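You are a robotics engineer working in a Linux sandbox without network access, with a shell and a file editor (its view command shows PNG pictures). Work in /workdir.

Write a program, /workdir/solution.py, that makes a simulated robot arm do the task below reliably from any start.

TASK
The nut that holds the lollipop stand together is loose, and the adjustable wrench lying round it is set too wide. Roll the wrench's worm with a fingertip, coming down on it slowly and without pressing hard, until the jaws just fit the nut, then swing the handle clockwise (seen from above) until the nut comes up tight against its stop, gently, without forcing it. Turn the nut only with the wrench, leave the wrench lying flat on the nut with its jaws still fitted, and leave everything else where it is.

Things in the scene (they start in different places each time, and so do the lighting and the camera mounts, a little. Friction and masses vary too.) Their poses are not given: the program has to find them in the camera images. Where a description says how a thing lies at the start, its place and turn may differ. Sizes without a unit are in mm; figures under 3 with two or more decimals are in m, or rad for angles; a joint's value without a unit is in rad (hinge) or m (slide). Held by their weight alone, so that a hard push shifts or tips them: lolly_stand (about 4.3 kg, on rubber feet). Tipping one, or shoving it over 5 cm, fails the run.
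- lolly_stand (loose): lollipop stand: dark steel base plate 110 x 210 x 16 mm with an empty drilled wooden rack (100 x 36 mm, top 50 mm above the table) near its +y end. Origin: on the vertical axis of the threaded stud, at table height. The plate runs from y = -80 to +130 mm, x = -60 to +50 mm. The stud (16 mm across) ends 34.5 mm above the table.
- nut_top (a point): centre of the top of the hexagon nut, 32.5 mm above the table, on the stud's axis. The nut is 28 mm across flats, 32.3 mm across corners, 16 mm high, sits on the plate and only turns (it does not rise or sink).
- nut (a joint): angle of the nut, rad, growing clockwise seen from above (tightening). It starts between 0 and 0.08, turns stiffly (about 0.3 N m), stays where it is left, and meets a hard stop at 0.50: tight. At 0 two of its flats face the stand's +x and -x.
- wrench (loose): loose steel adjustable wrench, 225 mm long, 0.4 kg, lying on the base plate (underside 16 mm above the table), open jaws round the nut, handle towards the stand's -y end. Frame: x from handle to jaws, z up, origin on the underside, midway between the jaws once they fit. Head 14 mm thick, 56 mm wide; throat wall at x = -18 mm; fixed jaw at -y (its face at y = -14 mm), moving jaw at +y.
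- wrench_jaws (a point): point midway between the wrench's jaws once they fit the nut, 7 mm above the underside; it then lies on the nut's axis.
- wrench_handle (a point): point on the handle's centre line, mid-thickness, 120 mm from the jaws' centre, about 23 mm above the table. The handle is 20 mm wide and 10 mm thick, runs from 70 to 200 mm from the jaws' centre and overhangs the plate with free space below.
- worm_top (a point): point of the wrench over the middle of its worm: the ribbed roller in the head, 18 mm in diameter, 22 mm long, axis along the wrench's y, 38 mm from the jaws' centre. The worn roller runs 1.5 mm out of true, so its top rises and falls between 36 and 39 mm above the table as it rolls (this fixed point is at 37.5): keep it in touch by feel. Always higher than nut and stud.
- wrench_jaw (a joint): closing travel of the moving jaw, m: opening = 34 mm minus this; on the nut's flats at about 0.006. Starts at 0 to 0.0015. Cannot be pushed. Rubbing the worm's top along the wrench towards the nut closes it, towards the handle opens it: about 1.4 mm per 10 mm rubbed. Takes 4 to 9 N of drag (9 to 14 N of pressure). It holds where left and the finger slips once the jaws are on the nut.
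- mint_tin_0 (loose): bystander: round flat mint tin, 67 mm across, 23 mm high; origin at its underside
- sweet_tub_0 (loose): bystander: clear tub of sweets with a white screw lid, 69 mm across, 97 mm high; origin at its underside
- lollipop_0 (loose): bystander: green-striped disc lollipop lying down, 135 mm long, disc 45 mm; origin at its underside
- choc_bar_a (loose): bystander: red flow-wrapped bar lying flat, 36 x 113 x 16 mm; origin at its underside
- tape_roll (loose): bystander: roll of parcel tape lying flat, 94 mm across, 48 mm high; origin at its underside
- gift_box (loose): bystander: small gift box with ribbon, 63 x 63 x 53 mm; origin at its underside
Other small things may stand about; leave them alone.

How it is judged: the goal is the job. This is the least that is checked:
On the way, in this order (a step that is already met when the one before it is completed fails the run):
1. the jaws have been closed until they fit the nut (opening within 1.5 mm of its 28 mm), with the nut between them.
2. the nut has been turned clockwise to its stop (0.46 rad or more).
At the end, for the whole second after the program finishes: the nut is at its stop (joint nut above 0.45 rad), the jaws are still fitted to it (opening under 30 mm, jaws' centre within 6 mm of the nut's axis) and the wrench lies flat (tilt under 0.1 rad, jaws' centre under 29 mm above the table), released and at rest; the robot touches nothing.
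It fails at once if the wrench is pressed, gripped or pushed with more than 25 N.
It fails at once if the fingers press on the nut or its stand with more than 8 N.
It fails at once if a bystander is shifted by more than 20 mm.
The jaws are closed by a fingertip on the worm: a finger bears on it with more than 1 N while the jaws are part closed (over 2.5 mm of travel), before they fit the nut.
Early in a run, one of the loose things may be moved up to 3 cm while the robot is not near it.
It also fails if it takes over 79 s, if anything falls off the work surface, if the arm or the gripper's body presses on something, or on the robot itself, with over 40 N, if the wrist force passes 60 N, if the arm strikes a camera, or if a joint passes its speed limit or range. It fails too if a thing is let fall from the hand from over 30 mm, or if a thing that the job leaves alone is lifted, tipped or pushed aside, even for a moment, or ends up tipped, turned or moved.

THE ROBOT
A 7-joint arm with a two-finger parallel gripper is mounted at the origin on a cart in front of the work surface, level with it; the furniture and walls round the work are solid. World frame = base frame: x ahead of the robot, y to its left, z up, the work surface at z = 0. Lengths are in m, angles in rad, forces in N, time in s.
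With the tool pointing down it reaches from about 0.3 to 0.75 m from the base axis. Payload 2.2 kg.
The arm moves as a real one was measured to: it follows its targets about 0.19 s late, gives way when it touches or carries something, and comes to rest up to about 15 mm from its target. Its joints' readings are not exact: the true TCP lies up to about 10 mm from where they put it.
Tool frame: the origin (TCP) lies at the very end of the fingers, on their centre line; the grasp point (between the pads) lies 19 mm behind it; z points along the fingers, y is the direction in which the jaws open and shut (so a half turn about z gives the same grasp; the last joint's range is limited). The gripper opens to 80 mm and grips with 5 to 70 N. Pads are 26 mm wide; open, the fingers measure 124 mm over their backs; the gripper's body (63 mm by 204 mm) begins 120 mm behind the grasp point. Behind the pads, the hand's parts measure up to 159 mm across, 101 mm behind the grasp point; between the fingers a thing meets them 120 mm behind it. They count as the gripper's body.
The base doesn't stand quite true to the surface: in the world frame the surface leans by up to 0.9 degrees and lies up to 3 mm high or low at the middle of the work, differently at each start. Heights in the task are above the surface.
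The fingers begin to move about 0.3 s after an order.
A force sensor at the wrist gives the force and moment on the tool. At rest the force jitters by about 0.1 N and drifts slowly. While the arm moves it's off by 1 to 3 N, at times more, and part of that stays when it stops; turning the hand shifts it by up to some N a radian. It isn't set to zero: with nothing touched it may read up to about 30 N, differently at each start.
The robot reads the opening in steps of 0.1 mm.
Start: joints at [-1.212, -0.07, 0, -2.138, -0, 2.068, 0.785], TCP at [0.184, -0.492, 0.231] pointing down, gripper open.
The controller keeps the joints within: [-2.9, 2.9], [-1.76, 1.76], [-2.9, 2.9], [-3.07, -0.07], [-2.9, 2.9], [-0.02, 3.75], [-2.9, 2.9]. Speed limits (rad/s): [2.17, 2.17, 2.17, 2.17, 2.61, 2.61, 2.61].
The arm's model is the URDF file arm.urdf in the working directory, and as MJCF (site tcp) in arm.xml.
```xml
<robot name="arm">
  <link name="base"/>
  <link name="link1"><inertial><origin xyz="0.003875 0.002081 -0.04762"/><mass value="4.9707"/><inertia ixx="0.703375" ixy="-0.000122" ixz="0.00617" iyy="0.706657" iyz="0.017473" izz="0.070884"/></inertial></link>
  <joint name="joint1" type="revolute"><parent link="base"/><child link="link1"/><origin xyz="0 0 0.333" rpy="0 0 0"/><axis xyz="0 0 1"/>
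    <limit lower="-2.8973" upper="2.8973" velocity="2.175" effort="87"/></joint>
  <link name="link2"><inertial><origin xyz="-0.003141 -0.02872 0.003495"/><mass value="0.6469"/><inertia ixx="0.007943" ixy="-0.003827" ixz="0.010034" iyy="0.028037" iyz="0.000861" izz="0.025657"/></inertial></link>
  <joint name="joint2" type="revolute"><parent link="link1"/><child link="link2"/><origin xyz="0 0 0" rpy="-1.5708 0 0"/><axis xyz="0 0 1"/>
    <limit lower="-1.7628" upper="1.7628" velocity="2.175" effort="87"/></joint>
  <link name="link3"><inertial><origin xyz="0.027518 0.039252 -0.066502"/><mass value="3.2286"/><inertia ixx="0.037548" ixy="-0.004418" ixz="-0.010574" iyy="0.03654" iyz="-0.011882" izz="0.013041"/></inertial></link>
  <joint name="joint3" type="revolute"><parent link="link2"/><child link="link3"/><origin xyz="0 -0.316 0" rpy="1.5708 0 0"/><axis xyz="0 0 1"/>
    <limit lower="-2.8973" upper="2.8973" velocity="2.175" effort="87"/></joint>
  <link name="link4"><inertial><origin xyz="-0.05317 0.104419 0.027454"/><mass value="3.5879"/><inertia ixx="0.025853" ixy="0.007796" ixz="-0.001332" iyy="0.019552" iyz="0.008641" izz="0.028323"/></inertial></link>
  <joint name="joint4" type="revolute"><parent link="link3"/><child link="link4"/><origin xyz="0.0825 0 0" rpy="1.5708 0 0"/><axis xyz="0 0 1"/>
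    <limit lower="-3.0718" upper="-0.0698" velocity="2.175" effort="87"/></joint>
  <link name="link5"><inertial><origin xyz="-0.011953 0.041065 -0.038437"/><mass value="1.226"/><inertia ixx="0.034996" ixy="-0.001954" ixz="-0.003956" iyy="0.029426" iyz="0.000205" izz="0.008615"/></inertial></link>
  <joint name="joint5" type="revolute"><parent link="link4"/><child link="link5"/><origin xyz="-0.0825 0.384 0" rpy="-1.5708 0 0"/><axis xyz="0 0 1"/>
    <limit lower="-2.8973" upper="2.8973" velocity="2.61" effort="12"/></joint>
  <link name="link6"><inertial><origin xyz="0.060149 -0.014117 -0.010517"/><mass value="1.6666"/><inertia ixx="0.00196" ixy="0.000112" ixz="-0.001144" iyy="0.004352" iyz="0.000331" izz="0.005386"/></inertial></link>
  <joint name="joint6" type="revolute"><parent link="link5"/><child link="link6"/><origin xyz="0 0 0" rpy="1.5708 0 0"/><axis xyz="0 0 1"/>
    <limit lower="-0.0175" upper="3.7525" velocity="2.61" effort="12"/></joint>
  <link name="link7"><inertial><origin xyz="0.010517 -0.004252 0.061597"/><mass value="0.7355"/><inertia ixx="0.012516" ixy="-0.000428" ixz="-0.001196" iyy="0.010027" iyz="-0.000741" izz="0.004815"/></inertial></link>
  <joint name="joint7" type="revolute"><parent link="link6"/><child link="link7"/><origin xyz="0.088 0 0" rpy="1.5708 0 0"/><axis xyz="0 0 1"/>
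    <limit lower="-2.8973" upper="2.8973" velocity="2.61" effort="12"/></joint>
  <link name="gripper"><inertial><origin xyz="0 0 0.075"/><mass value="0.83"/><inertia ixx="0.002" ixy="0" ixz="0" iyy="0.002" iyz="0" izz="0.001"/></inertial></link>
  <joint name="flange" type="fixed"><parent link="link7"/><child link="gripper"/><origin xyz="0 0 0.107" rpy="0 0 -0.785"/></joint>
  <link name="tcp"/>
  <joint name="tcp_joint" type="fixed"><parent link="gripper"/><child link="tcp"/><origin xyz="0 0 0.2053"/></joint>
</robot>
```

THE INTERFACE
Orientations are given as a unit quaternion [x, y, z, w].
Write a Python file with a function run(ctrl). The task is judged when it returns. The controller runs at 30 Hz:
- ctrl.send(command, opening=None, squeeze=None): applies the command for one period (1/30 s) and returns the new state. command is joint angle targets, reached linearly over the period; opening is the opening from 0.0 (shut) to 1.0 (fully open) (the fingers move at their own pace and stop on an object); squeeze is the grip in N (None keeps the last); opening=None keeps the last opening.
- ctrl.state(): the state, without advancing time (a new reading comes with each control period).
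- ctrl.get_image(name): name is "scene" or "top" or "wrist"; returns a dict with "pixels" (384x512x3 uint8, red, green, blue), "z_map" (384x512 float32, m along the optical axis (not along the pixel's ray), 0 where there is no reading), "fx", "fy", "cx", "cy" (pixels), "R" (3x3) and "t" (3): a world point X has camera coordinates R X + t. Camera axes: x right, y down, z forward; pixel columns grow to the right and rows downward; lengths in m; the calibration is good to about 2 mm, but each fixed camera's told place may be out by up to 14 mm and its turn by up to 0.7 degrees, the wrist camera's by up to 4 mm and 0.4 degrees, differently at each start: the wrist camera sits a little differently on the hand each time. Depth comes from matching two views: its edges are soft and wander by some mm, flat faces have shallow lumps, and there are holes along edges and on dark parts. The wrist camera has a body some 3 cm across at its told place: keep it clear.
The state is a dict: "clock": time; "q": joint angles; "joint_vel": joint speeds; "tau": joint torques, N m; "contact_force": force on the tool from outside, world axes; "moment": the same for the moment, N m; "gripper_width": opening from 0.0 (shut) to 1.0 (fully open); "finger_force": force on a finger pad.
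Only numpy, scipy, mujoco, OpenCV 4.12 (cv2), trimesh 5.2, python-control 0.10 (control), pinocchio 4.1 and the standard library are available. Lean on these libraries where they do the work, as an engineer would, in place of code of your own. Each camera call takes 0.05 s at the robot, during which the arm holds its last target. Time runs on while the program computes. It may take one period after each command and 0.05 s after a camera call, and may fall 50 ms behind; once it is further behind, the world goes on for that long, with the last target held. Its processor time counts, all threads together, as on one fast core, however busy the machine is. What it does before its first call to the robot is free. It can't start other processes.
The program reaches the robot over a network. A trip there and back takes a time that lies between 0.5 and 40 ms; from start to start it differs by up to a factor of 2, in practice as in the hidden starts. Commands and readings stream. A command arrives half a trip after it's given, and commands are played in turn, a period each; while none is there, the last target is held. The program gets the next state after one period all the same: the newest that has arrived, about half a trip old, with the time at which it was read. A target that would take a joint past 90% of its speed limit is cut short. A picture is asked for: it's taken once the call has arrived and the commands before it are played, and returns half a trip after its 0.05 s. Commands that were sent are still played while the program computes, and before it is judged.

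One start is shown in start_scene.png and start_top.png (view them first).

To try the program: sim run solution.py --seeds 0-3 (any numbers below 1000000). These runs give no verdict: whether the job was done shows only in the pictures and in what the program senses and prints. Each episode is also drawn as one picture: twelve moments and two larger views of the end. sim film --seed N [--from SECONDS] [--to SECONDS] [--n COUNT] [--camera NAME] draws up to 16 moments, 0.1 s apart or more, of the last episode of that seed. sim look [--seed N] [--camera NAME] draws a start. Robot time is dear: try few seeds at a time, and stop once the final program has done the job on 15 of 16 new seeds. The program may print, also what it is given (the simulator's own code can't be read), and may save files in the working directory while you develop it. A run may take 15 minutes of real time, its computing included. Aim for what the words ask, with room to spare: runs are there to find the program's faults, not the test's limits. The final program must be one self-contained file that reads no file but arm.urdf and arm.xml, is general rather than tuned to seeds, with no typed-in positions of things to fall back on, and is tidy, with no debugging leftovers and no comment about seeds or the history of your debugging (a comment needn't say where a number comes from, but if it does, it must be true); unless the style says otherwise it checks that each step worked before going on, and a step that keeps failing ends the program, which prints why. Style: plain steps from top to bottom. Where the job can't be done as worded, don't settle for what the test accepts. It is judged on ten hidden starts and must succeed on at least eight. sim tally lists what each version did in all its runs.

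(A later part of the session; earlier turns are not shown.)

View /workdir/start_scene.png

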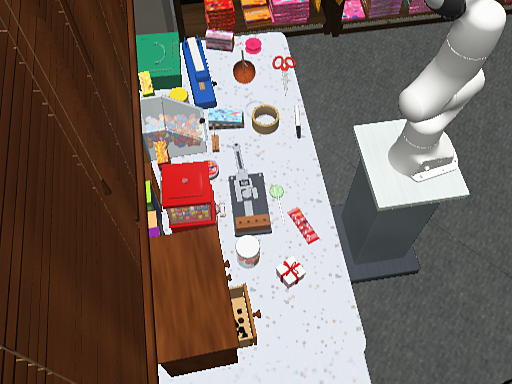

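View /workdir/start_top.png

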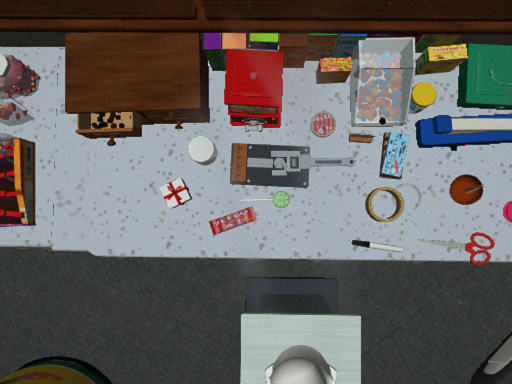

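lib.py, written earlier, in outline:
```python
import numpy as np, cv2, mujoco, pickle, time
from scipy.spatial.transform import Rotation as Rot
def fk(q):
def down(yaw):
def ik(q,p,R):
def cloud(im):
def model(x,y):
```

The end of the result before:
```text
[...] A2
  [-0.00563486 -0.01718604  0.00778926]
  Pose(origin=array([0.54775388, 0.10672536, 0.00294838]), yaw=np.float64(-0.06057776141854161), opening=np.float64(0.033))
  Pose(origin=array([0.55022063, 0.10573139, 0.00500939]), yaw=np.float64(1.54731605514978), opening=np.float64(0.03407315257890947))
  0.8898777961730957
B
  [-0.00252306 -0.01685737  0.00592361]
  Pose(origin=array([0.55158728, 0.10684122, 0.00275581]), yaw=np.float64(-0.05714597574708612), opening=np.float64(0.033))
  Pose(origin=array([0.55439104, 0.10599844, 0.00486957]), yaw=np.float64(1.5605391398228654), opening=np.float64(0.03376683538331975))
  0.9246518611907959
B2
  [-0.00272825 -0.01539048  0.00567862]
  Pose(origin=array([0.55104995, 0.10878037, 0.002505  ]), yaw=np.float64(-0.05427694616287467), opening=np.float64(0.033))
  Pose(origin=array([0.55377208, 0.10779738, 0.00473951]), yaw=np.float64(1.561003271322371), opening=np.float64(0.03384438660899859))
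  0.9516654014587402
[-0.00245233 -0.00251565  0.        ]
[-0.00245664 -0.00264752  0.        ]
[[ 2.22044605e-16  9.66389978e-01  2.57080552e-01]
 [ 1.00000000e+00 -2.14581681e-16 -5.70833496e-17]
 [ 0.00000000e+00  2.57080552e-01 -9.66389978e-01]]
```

```bash
cd /workdir; cat solution.py harness.py > dev.py; sim run dev.py --seeds 1
cat > pl.py <<'E'
import sys,pickle,numpy as np,cv2
from lib import fk,Rot
import matplotlib; matplotlib.use('Agg'); import matplotlib.pyplot as plt
log,ims=pickle.load(open(f'd/r{sys.argv[1]}.pkl','rb'))
t0,t1=(float(sys.argv[2]),float(sys.argv[3])) if len(sys.argv)>2 else (5,99)
t=np.array([s['clock'] for q,s in log]);m=(t>t0)&(t<t1)
P=np.array([fk(s['q'])[0] for q,s in log])*1000;Pc=np.array([fk(q)[0] for q,s in log])*1000
F=np.array([s['contact_force'] for q,s in log]);w=[i for i in ims if i[0]=='wrist'];F=F-w[min(1,len(w)-1)][2]['contact_force']
f,a=plt.subplots(5,1,figsize=(17,13),sharex=True)
for j in range(3):a[j].plot(t[m],P[m,j]);a[j].plot(t[m],Pc[m,j],alpha=.5);a[3].plot(t[m],F[m,j],label='xyz'[j])
a[2].set_ylim(0,75);a[3].legend()
a[4].plot(t[m],np.array([Rot.from_matrix(fk(s['q'])[1]@fk(q)[1].T).as_rotvec() for q,s in log])[m])
for x in a:x.grid()
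plt.tight_layout();plt.savefig('m.png',dpi=80)
c=[cv2.resize(cv2.convertScaleAbs(i[1]['pixels'][60:300,130:370,::-1],alpha=1.3),None,fx=1.6,fy=1.6,interpolation=cv2.INTER_CUBIC) for i in w]
while len(c)%4:c.append(c[0]*0)
cv2.imwrite('n.png',np.vstack([np.hstack(c[i:i+4]) for i in range(0,len(c),4)]))
E
python3 pl.py $(ls -t d | head -1 | tr -dc 0-9)
```

View /workdir/m.png

View /workdir/n.png

```text
seed 1: ran (67.17 s, 0.28 s of it while the program computed)
  peaks (forces smoothed over 0.04 s; joint_speed as a share of its limit): {'wrist_N': 21.46, 'joint_speed': 0.3}
  printed:
    [-0.00672684 -0.01698193  0.00771716] Pose(origin=array([0.54596017, 0.09137938, 0.00255343]), yaw=np.float64(-0.06254144518361823), opening=np.float64(0.033)) Pose(origin=array([0.54901946, 0.10618342, 0.00425063]), yaw=np.float64(1.5625538048052199), opening=np.float64(0.03372228577650265))
    [-0.002397   -0.00256612  0.        ] Pose(origin=array([0.54775913, 0.11092561, 0.00337828]), yaw=np.float64(1.5567998815626358), opening=np.float64(0.03383589440439066))
    17.4 s: jaws at 31.4 mm Pose(origin=array([0.54725181, 0.11374012, 0.00335486]), yaw=np.float64(1.6629267631182205), opening=np.float64(0.031359927227666486))
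    28.4 s: jaws at 31.0 mm Pose(origin=array([0.54699964, 0.1138039 , 0.00210995]), yaw=np.float64(1.7425185022731804), opening=np.float64(0.031016556100152942))
    38.3 s: jaws at 30.9 mm Pose(origin=array([0.54709313, 0.11390596, 0.00202998]), yaw=np.float64(1.7605917662711819), opening=np.float64(0.03087715761384156))
    47.8 s: jaws at 30.9 mm Pose(origin=array([0.54722075, 0.11398084, 0.00209097]), yaw=np.float64(1.7562741611498014), opening=np.float64(0.0309441982348479))
    56.7 s: jaws at 31.0 mm Pose(origin=array([0.54728464, 0.11394818, 0.00209598]), yaw=np.float64(1.7511693638854786), opening=np.float64(0.030999332669413664))
    65.7 s: jaws at 30.9 mm Pose(origin=array([0.54722855, 0.11391047, 0.00207579]), yaw=np.float64(1.7492537771073198), opening=np.float64(0.030948650908454674))
    Stopped: the jaws stay 30.9 mm apart
    log 23295
seed 1 drawn, picture: /workdir/pics/film_3_1.png
1 run
```

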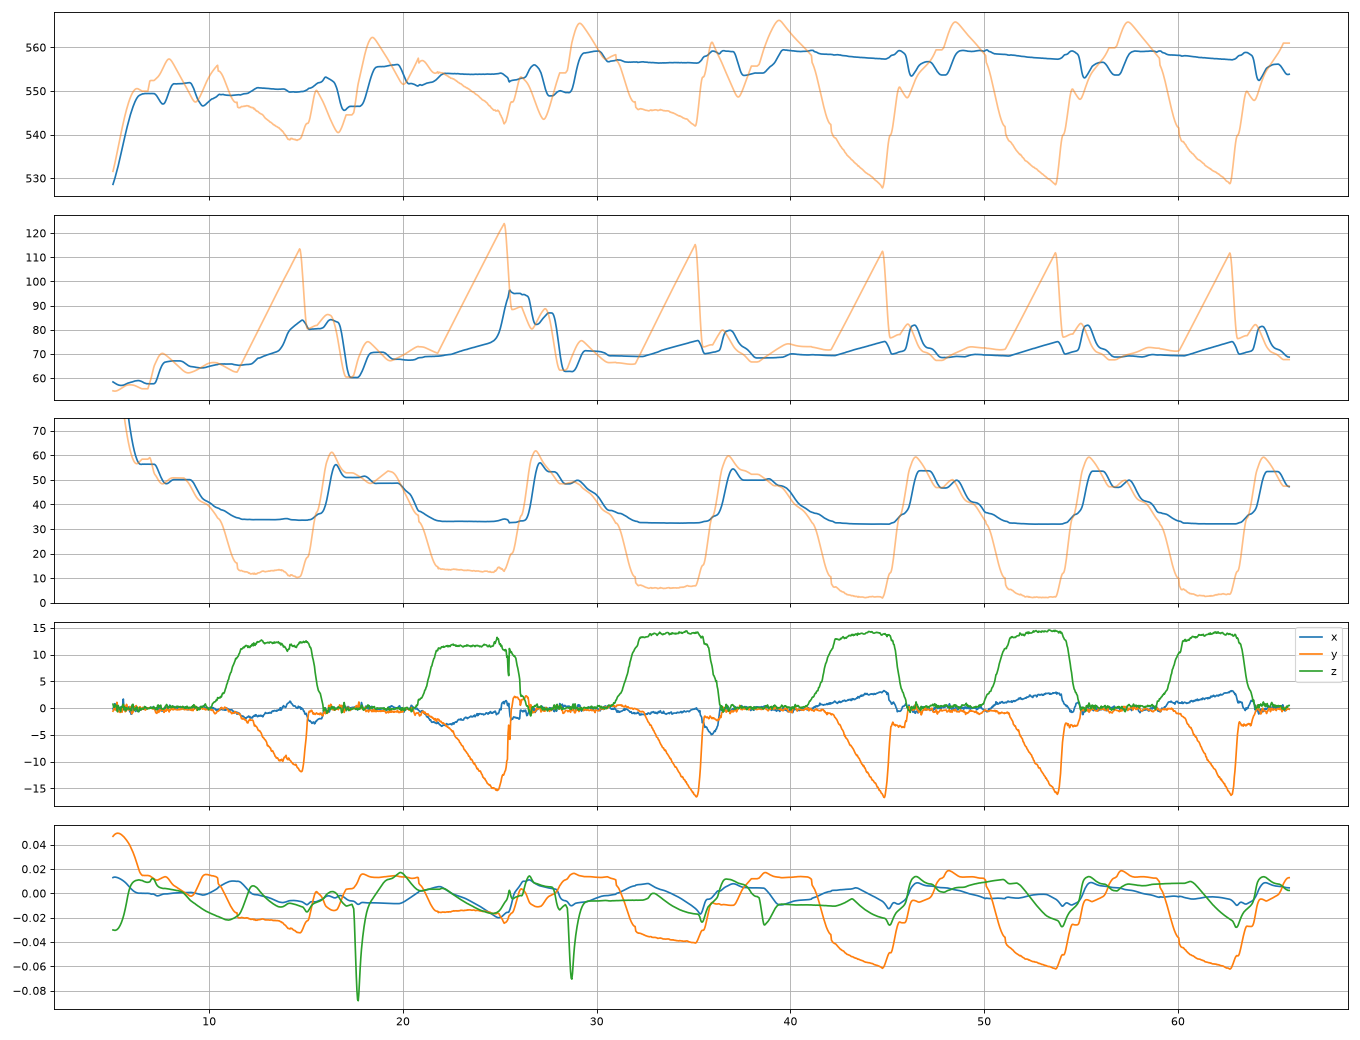

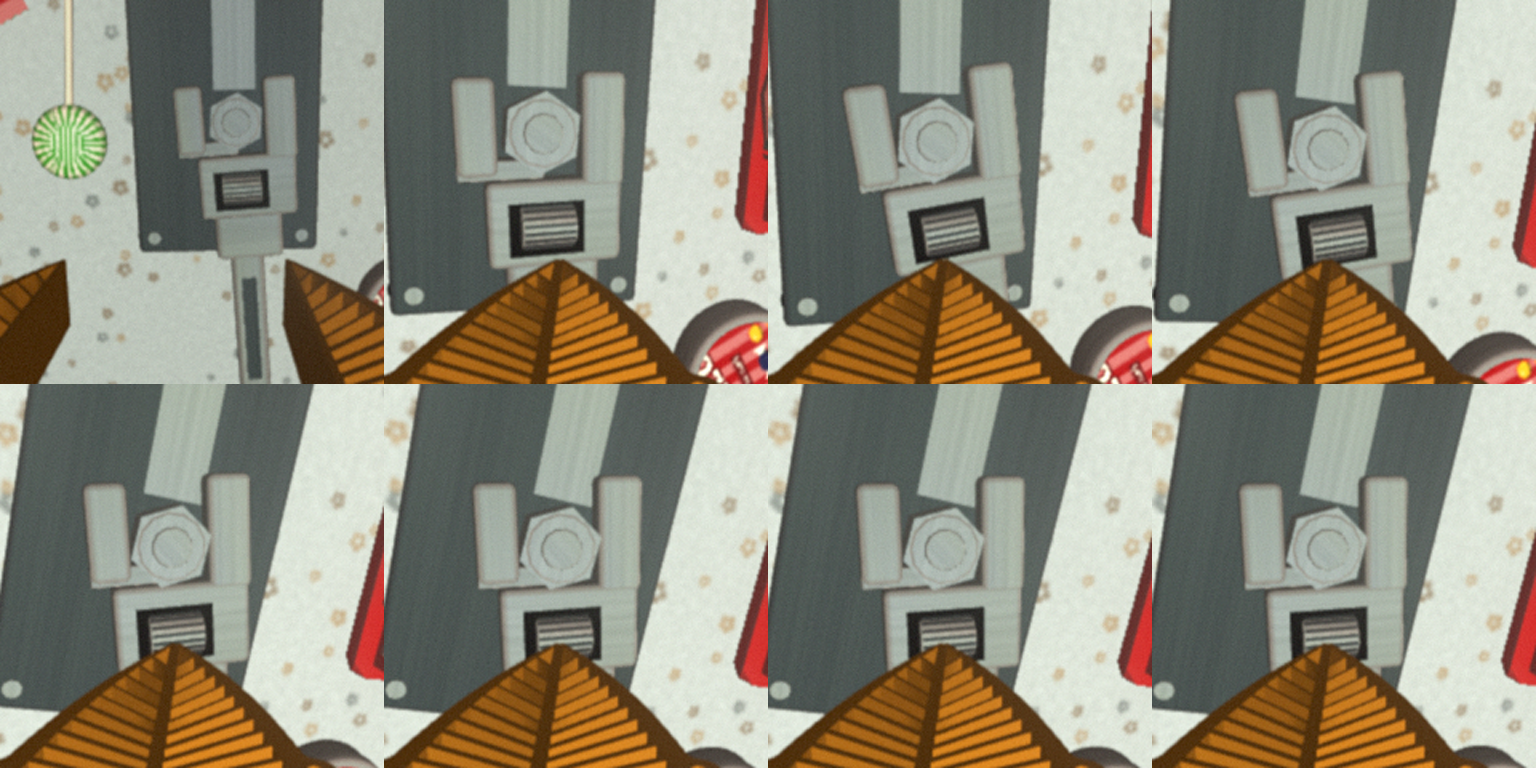

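```bash
cd /workdir; cat > a4.py <<'E'
from lib import *
import matplotlib; matplotlib.use('Agg'); import matplotlib.pyplot as plt
np.set_printoptions(precision=3,suppress=True,linewidth=200)
log,ims=pickle.load(open('d/r23295.pkl','rb'))
t=np.array([s['clock'] for q,s in log]);qc=np.array([q for q,s in log]);G=lambda k:np.array([s[k] for q,s in log])
q=G('q');tau=G('tau');v=G('joint_vel');g=[];Js=[];Ms=[]
for x,vv in zip(q,v):
    D.qpos[:]=x;D.qvel[:]=vv;mujoco.mj_forward(M,D);g.append(D.qfrc_bias.copy());Js.append(fk(x)[2])
g=np.array(g);print(np.unique(np.round(np.diff(t),3),return_counts=True))
for dl in(0,.02,.033,.05,.067,.083,.1):
    qd=np.array([np.interp(t-dl,t,qc[:,j]) for j in range(7)]).T
    A=[];b=[]
    for i in np.where(t>3.5)[0]:
        J=Js[i];e=qd[i]-q[i]
        A.append(np.c_[np.diag(e),J[:3].T@J[:3]@e,J[3:].T@J[3:]@e,-np.diag(v[i]),-J[:3].T@J[:3]@v[i],-J[3:].T@J[3:]@v[i],np.eye(7)]);b.append(tau[i]-g[i])
    A=np.vstack(A);b=np.hstack(b);x=np.linalg.lstsq(A,b,rcond=None)[0];print(dl,x,np.std(A@x-b))
F=G('contact_force');F=F-F[np.argmin(abs(t-7.2))]
ext=np.array([J[:3].T@f for J,f in zip(Js,F)]);fr=tau-g+ext
f,a=plt.subplots(2,4,figsize=(18,10));m=t>7;c=F[:,2]>3
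for j in range(7):a.flat[j].plot(v[m&~c,j],fr[m&~c,j],'.',ms=3);a.flat[j].plot(v[m&c,j],fr[m&c,j],'.',ms=3);a.flat[j].set_xlim(-.1,.1);a.flat[j].grid()
plt.tight_layout();plt.savefig('m.png',dpi=80)
E
python3 a4.py
```

View /workdir/m.png

```text
(array([0.033, 0.092, 0.1  , 0.25 ]), array([1943,    3,    3,    1]))
0 [ 59.058  46.597  80.176  11.384  30.461  22.152  10.012 261.606  -0.408  11.516  13.398  28.072   3.116   4.466   3.54    0.957  26.168   0.755   0.106   0.268   0.078   0.095  -0.172   0.096
  -0.01 ] 0.3109309433066835
0.02 [ 60.898  46.844  75.877  11.825  31.904  22.344  10.515 265.683  -1.954  12.653  12.601  27.654   2.94    4.667   3.142   0.984  23.494   0.393   0.079   0.258   0.085   0.102  -0.171   0.087
  -0.02 ] 0.2641583883337996
0.033 [ 61.786  46.96   73.223  12.113  32.759  22.399  10.761 267.916  -2.868  13.047  12.039  27.492   2.807   4.751   2.867   0.972  21.631   0.199   0.066   0.253   0.091   0.105  -0.171   0.082
  -0.025] 0.2382863822142019
0.05 [ 62.661  47.111  69.744  12.482  33.659  22.408  10.995 270.589  -3.977  12.987  11.274  27.554   2.663   4.673   2.484   0.888  18.496  -0.001   0.051   0.247   0.099   0.109  -0.171   0.077
  -0.031] 0.2120575243456225
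0.067 [ 63.118  47.215  66.494  12.858  34.374  22.323  11.119 272.632  -4.934  12.463  10.459  27.798   2.506   4.508   2.084   0.768  15.174  -0.142   0.042   0.244   0.108   0.111  -0.17    0.072
  -0.035] 0.19860088275895701
0.083 [ 63.289  47.321  63.513  13.22   34.759  22.171  11.152 274.173  -5.712  11.444   9.664  28.405   2.407   4.152   1.685   0.593  11.385  -0.207   0.037   0.241   0.117   0.112  -0.171   0.068
  -0.037] 0.20002043434140343
0.1 [ 63.085  47.397  60.609  13.616  34.972  21.925  11.1   275.172  -6.381   9.966   8.776  29.229   2.295   3.7     1.254   0.385   7.242  -0.225   0.036   0.241   0.128   0.111  -0.172   0.065
  -0.038] 0.21581924476141265
```

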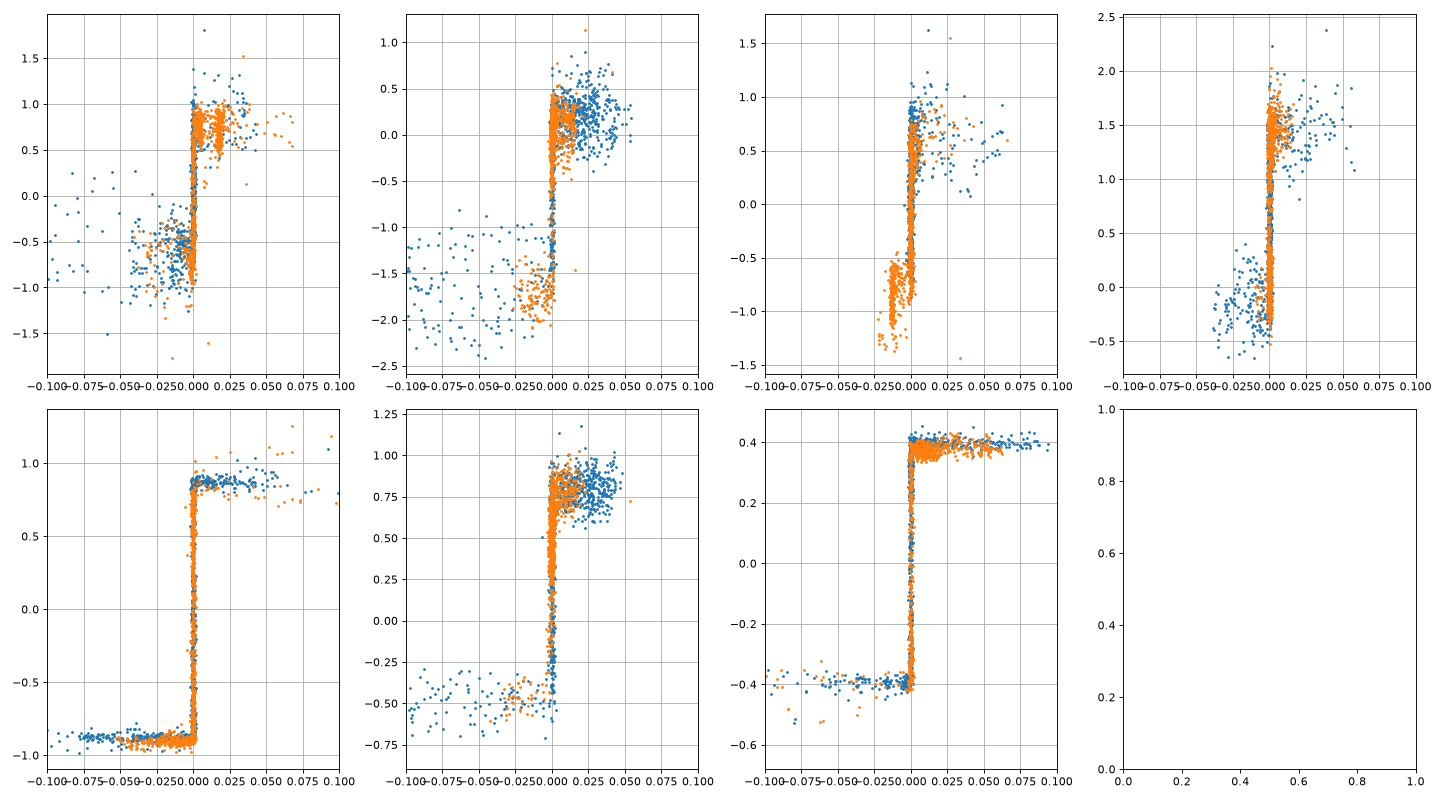

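```bash
cd /workdir; cat > a5.py <<'E'
exec(open('a4.py').read().split('for dl')[0])
Rs=[fk(x)[1] for x in q]
def sk(r):return np.array([[0,-r[2],r[1]],[r[2],0,-r[0]],[-r[1],r[0],0]])
for off in(.1,.2053):
  for dl in(.033,.05,.067,.083,.1):
    qd=np.array([np.interp(t-dl,t,qc[:,j]) for j in range(7)]).T
    A=[];b=[]
    for i in np.where(t>3.5)[0]:
        J=Js[i].copy();J[:3]-=sk(-off*Rs[i][:,2])@J[3:];e=qd[i]-q[i]
        A.append(np.c_[np.diag(e),J[:3].T@J[:3]@e,J[3:].T@J[3:]@e,-np.diag(v[i]),-J[:3].T@J[:3]@v[i],-J[3:].T@J[3:]@v[i],np.eye(7)]);b.append(tau[i]-g[i])
    A=np.vstack(A);b=np.hstack(b);x=np.linalg.lstsq(A,b,rcond=None)[0];print(off,dl,x,(A@x-b).reshape(-1,7).std(0))
E
python3 a5.py
```

```text
(array([0.033, 0.092, 0.1  , 0.25 ]), array([1943,    3,    3,    1]))
0.1 0.033 [ 49.952  39.338  65.284  16.75   33.248  24.265  10.165 324.253   6.332   9.537  10.878  15.456   4.72    4.471   3.166   1.238  33.027   1.35    0.023   0.251   0.016   0.143  -0.1     0.045
   0.007] [0.273 0.179 0.192 0.131 0.177 0.128 0.078]
0.1 0.05 [ 50.699  39.404  61.384  17.16   34.105  24.298  10.437 327.478   5.346   9.683  10.264  15.465   4.509   4.372   2.751   1.173  28.935   1.059   0.008   0.245   0.025   0.148  -0.099   0.039
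   0.002] [0.189 0.111 0.146 0.109 0.159 0.116 0.078]
0.1 0.067 [ 51.082  39.456  57.764  17.577  34.774  24.224  10.593 329.858   4.5     9.389   9.616  15.717   4.292   4.186   2.316   1.067  24.565   0.821  -0.002   0.241   0.035   0.15   -0.099   0.034
  -0.003] [0.127 0.051 0.12  0.105 0.147 0.107 0.083]
0.1 0.083 [ 51.232  39.541  54.479  17.988  35.133  24.084  10.637 331.591   3.814   8.648   9.025  16.405   4.178   3.816   1.881   0.899  19.559   0.643  -0.007   0.239   0.045   0.151  -0.099   0.03
  -0.005] [0.122 0.05  0.125 0.117 0.144 0.103 0.091]
0.1 0.1 [ 51.055  39.625  51.299  18.433  35.316  23.839  10.588 332.599   3.226   7.48    8.364  17.366   4.052   3.351   1.408   0.697  14.069   0.499  -0.008   0.238   0.058   0.149  -0.1     0.027
  -0.006] [0.178 0.109 0.159 0.144 0.148 0.103 0.101]
0.2053 0.033 [ 39.036  29.766  61.451  24.65   33.443  25.057   9.428 388.857  17.123   5.793   8.381   5.502   6.806   4.184   3.604   1.454  47.332   2.947  -0.017   0.267  -0.052   0.156  -0.013   0.024
   0.045] [0.245 0.173 0.17  0.117 0.093 0.058 0.062]
0.2053 0.05 [ 39.625  29.699  57.174  25.126  34.241  25.116   9.751 392.837  16.269   6.1     7.906   5.379   6.468   4.06    3.18    1.418  42.294   2.531  -0.032   0.261  -0.042   0.162  -0.012   0.018
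   0.039] [0.147 0.103 0.102 0.072 0.057 0.035 0.038]
0.2053 0.067 [ 39.914  29.669  53.235  25.603  34.848  25.056   9.949 395.663  15.536   5.995   7.424   5.571   6.135   3.849   2.731   1.337  36.841   2.162  -0.042   0.258  -0.032   0.164  -0.011   0.013
   0.035] [0.053 0.04  0.038 0.034 0.023 0.02  0.018]
0.2053 0.083 [ 40.038  29.716  49.713  26.085  35.166  24.926  10.01  397.616  14.944   5.503   7.05    6.283   5.966   3.461   2.28    1.184  30.496   1.831  -0.047   0.255  -0.02    0.165  -0.01    0.009
   0.033] [0.052 0.044 0.042 0.035 0.022 0.022 0.016]
0.2053 0.1 [ 39.893  29.804  46.338  26.596  35.305  24.682   9.972 398.581  14.435   4.619   6.638   7.329   5.786   2.979   1.789   0.995  23.501   1.521  -0.048   0.255  -0.007   0.164  -0.011   0.006
   0.032] [0.145 0.11  0.106 0.075 0.055 0.038 0.032]
```

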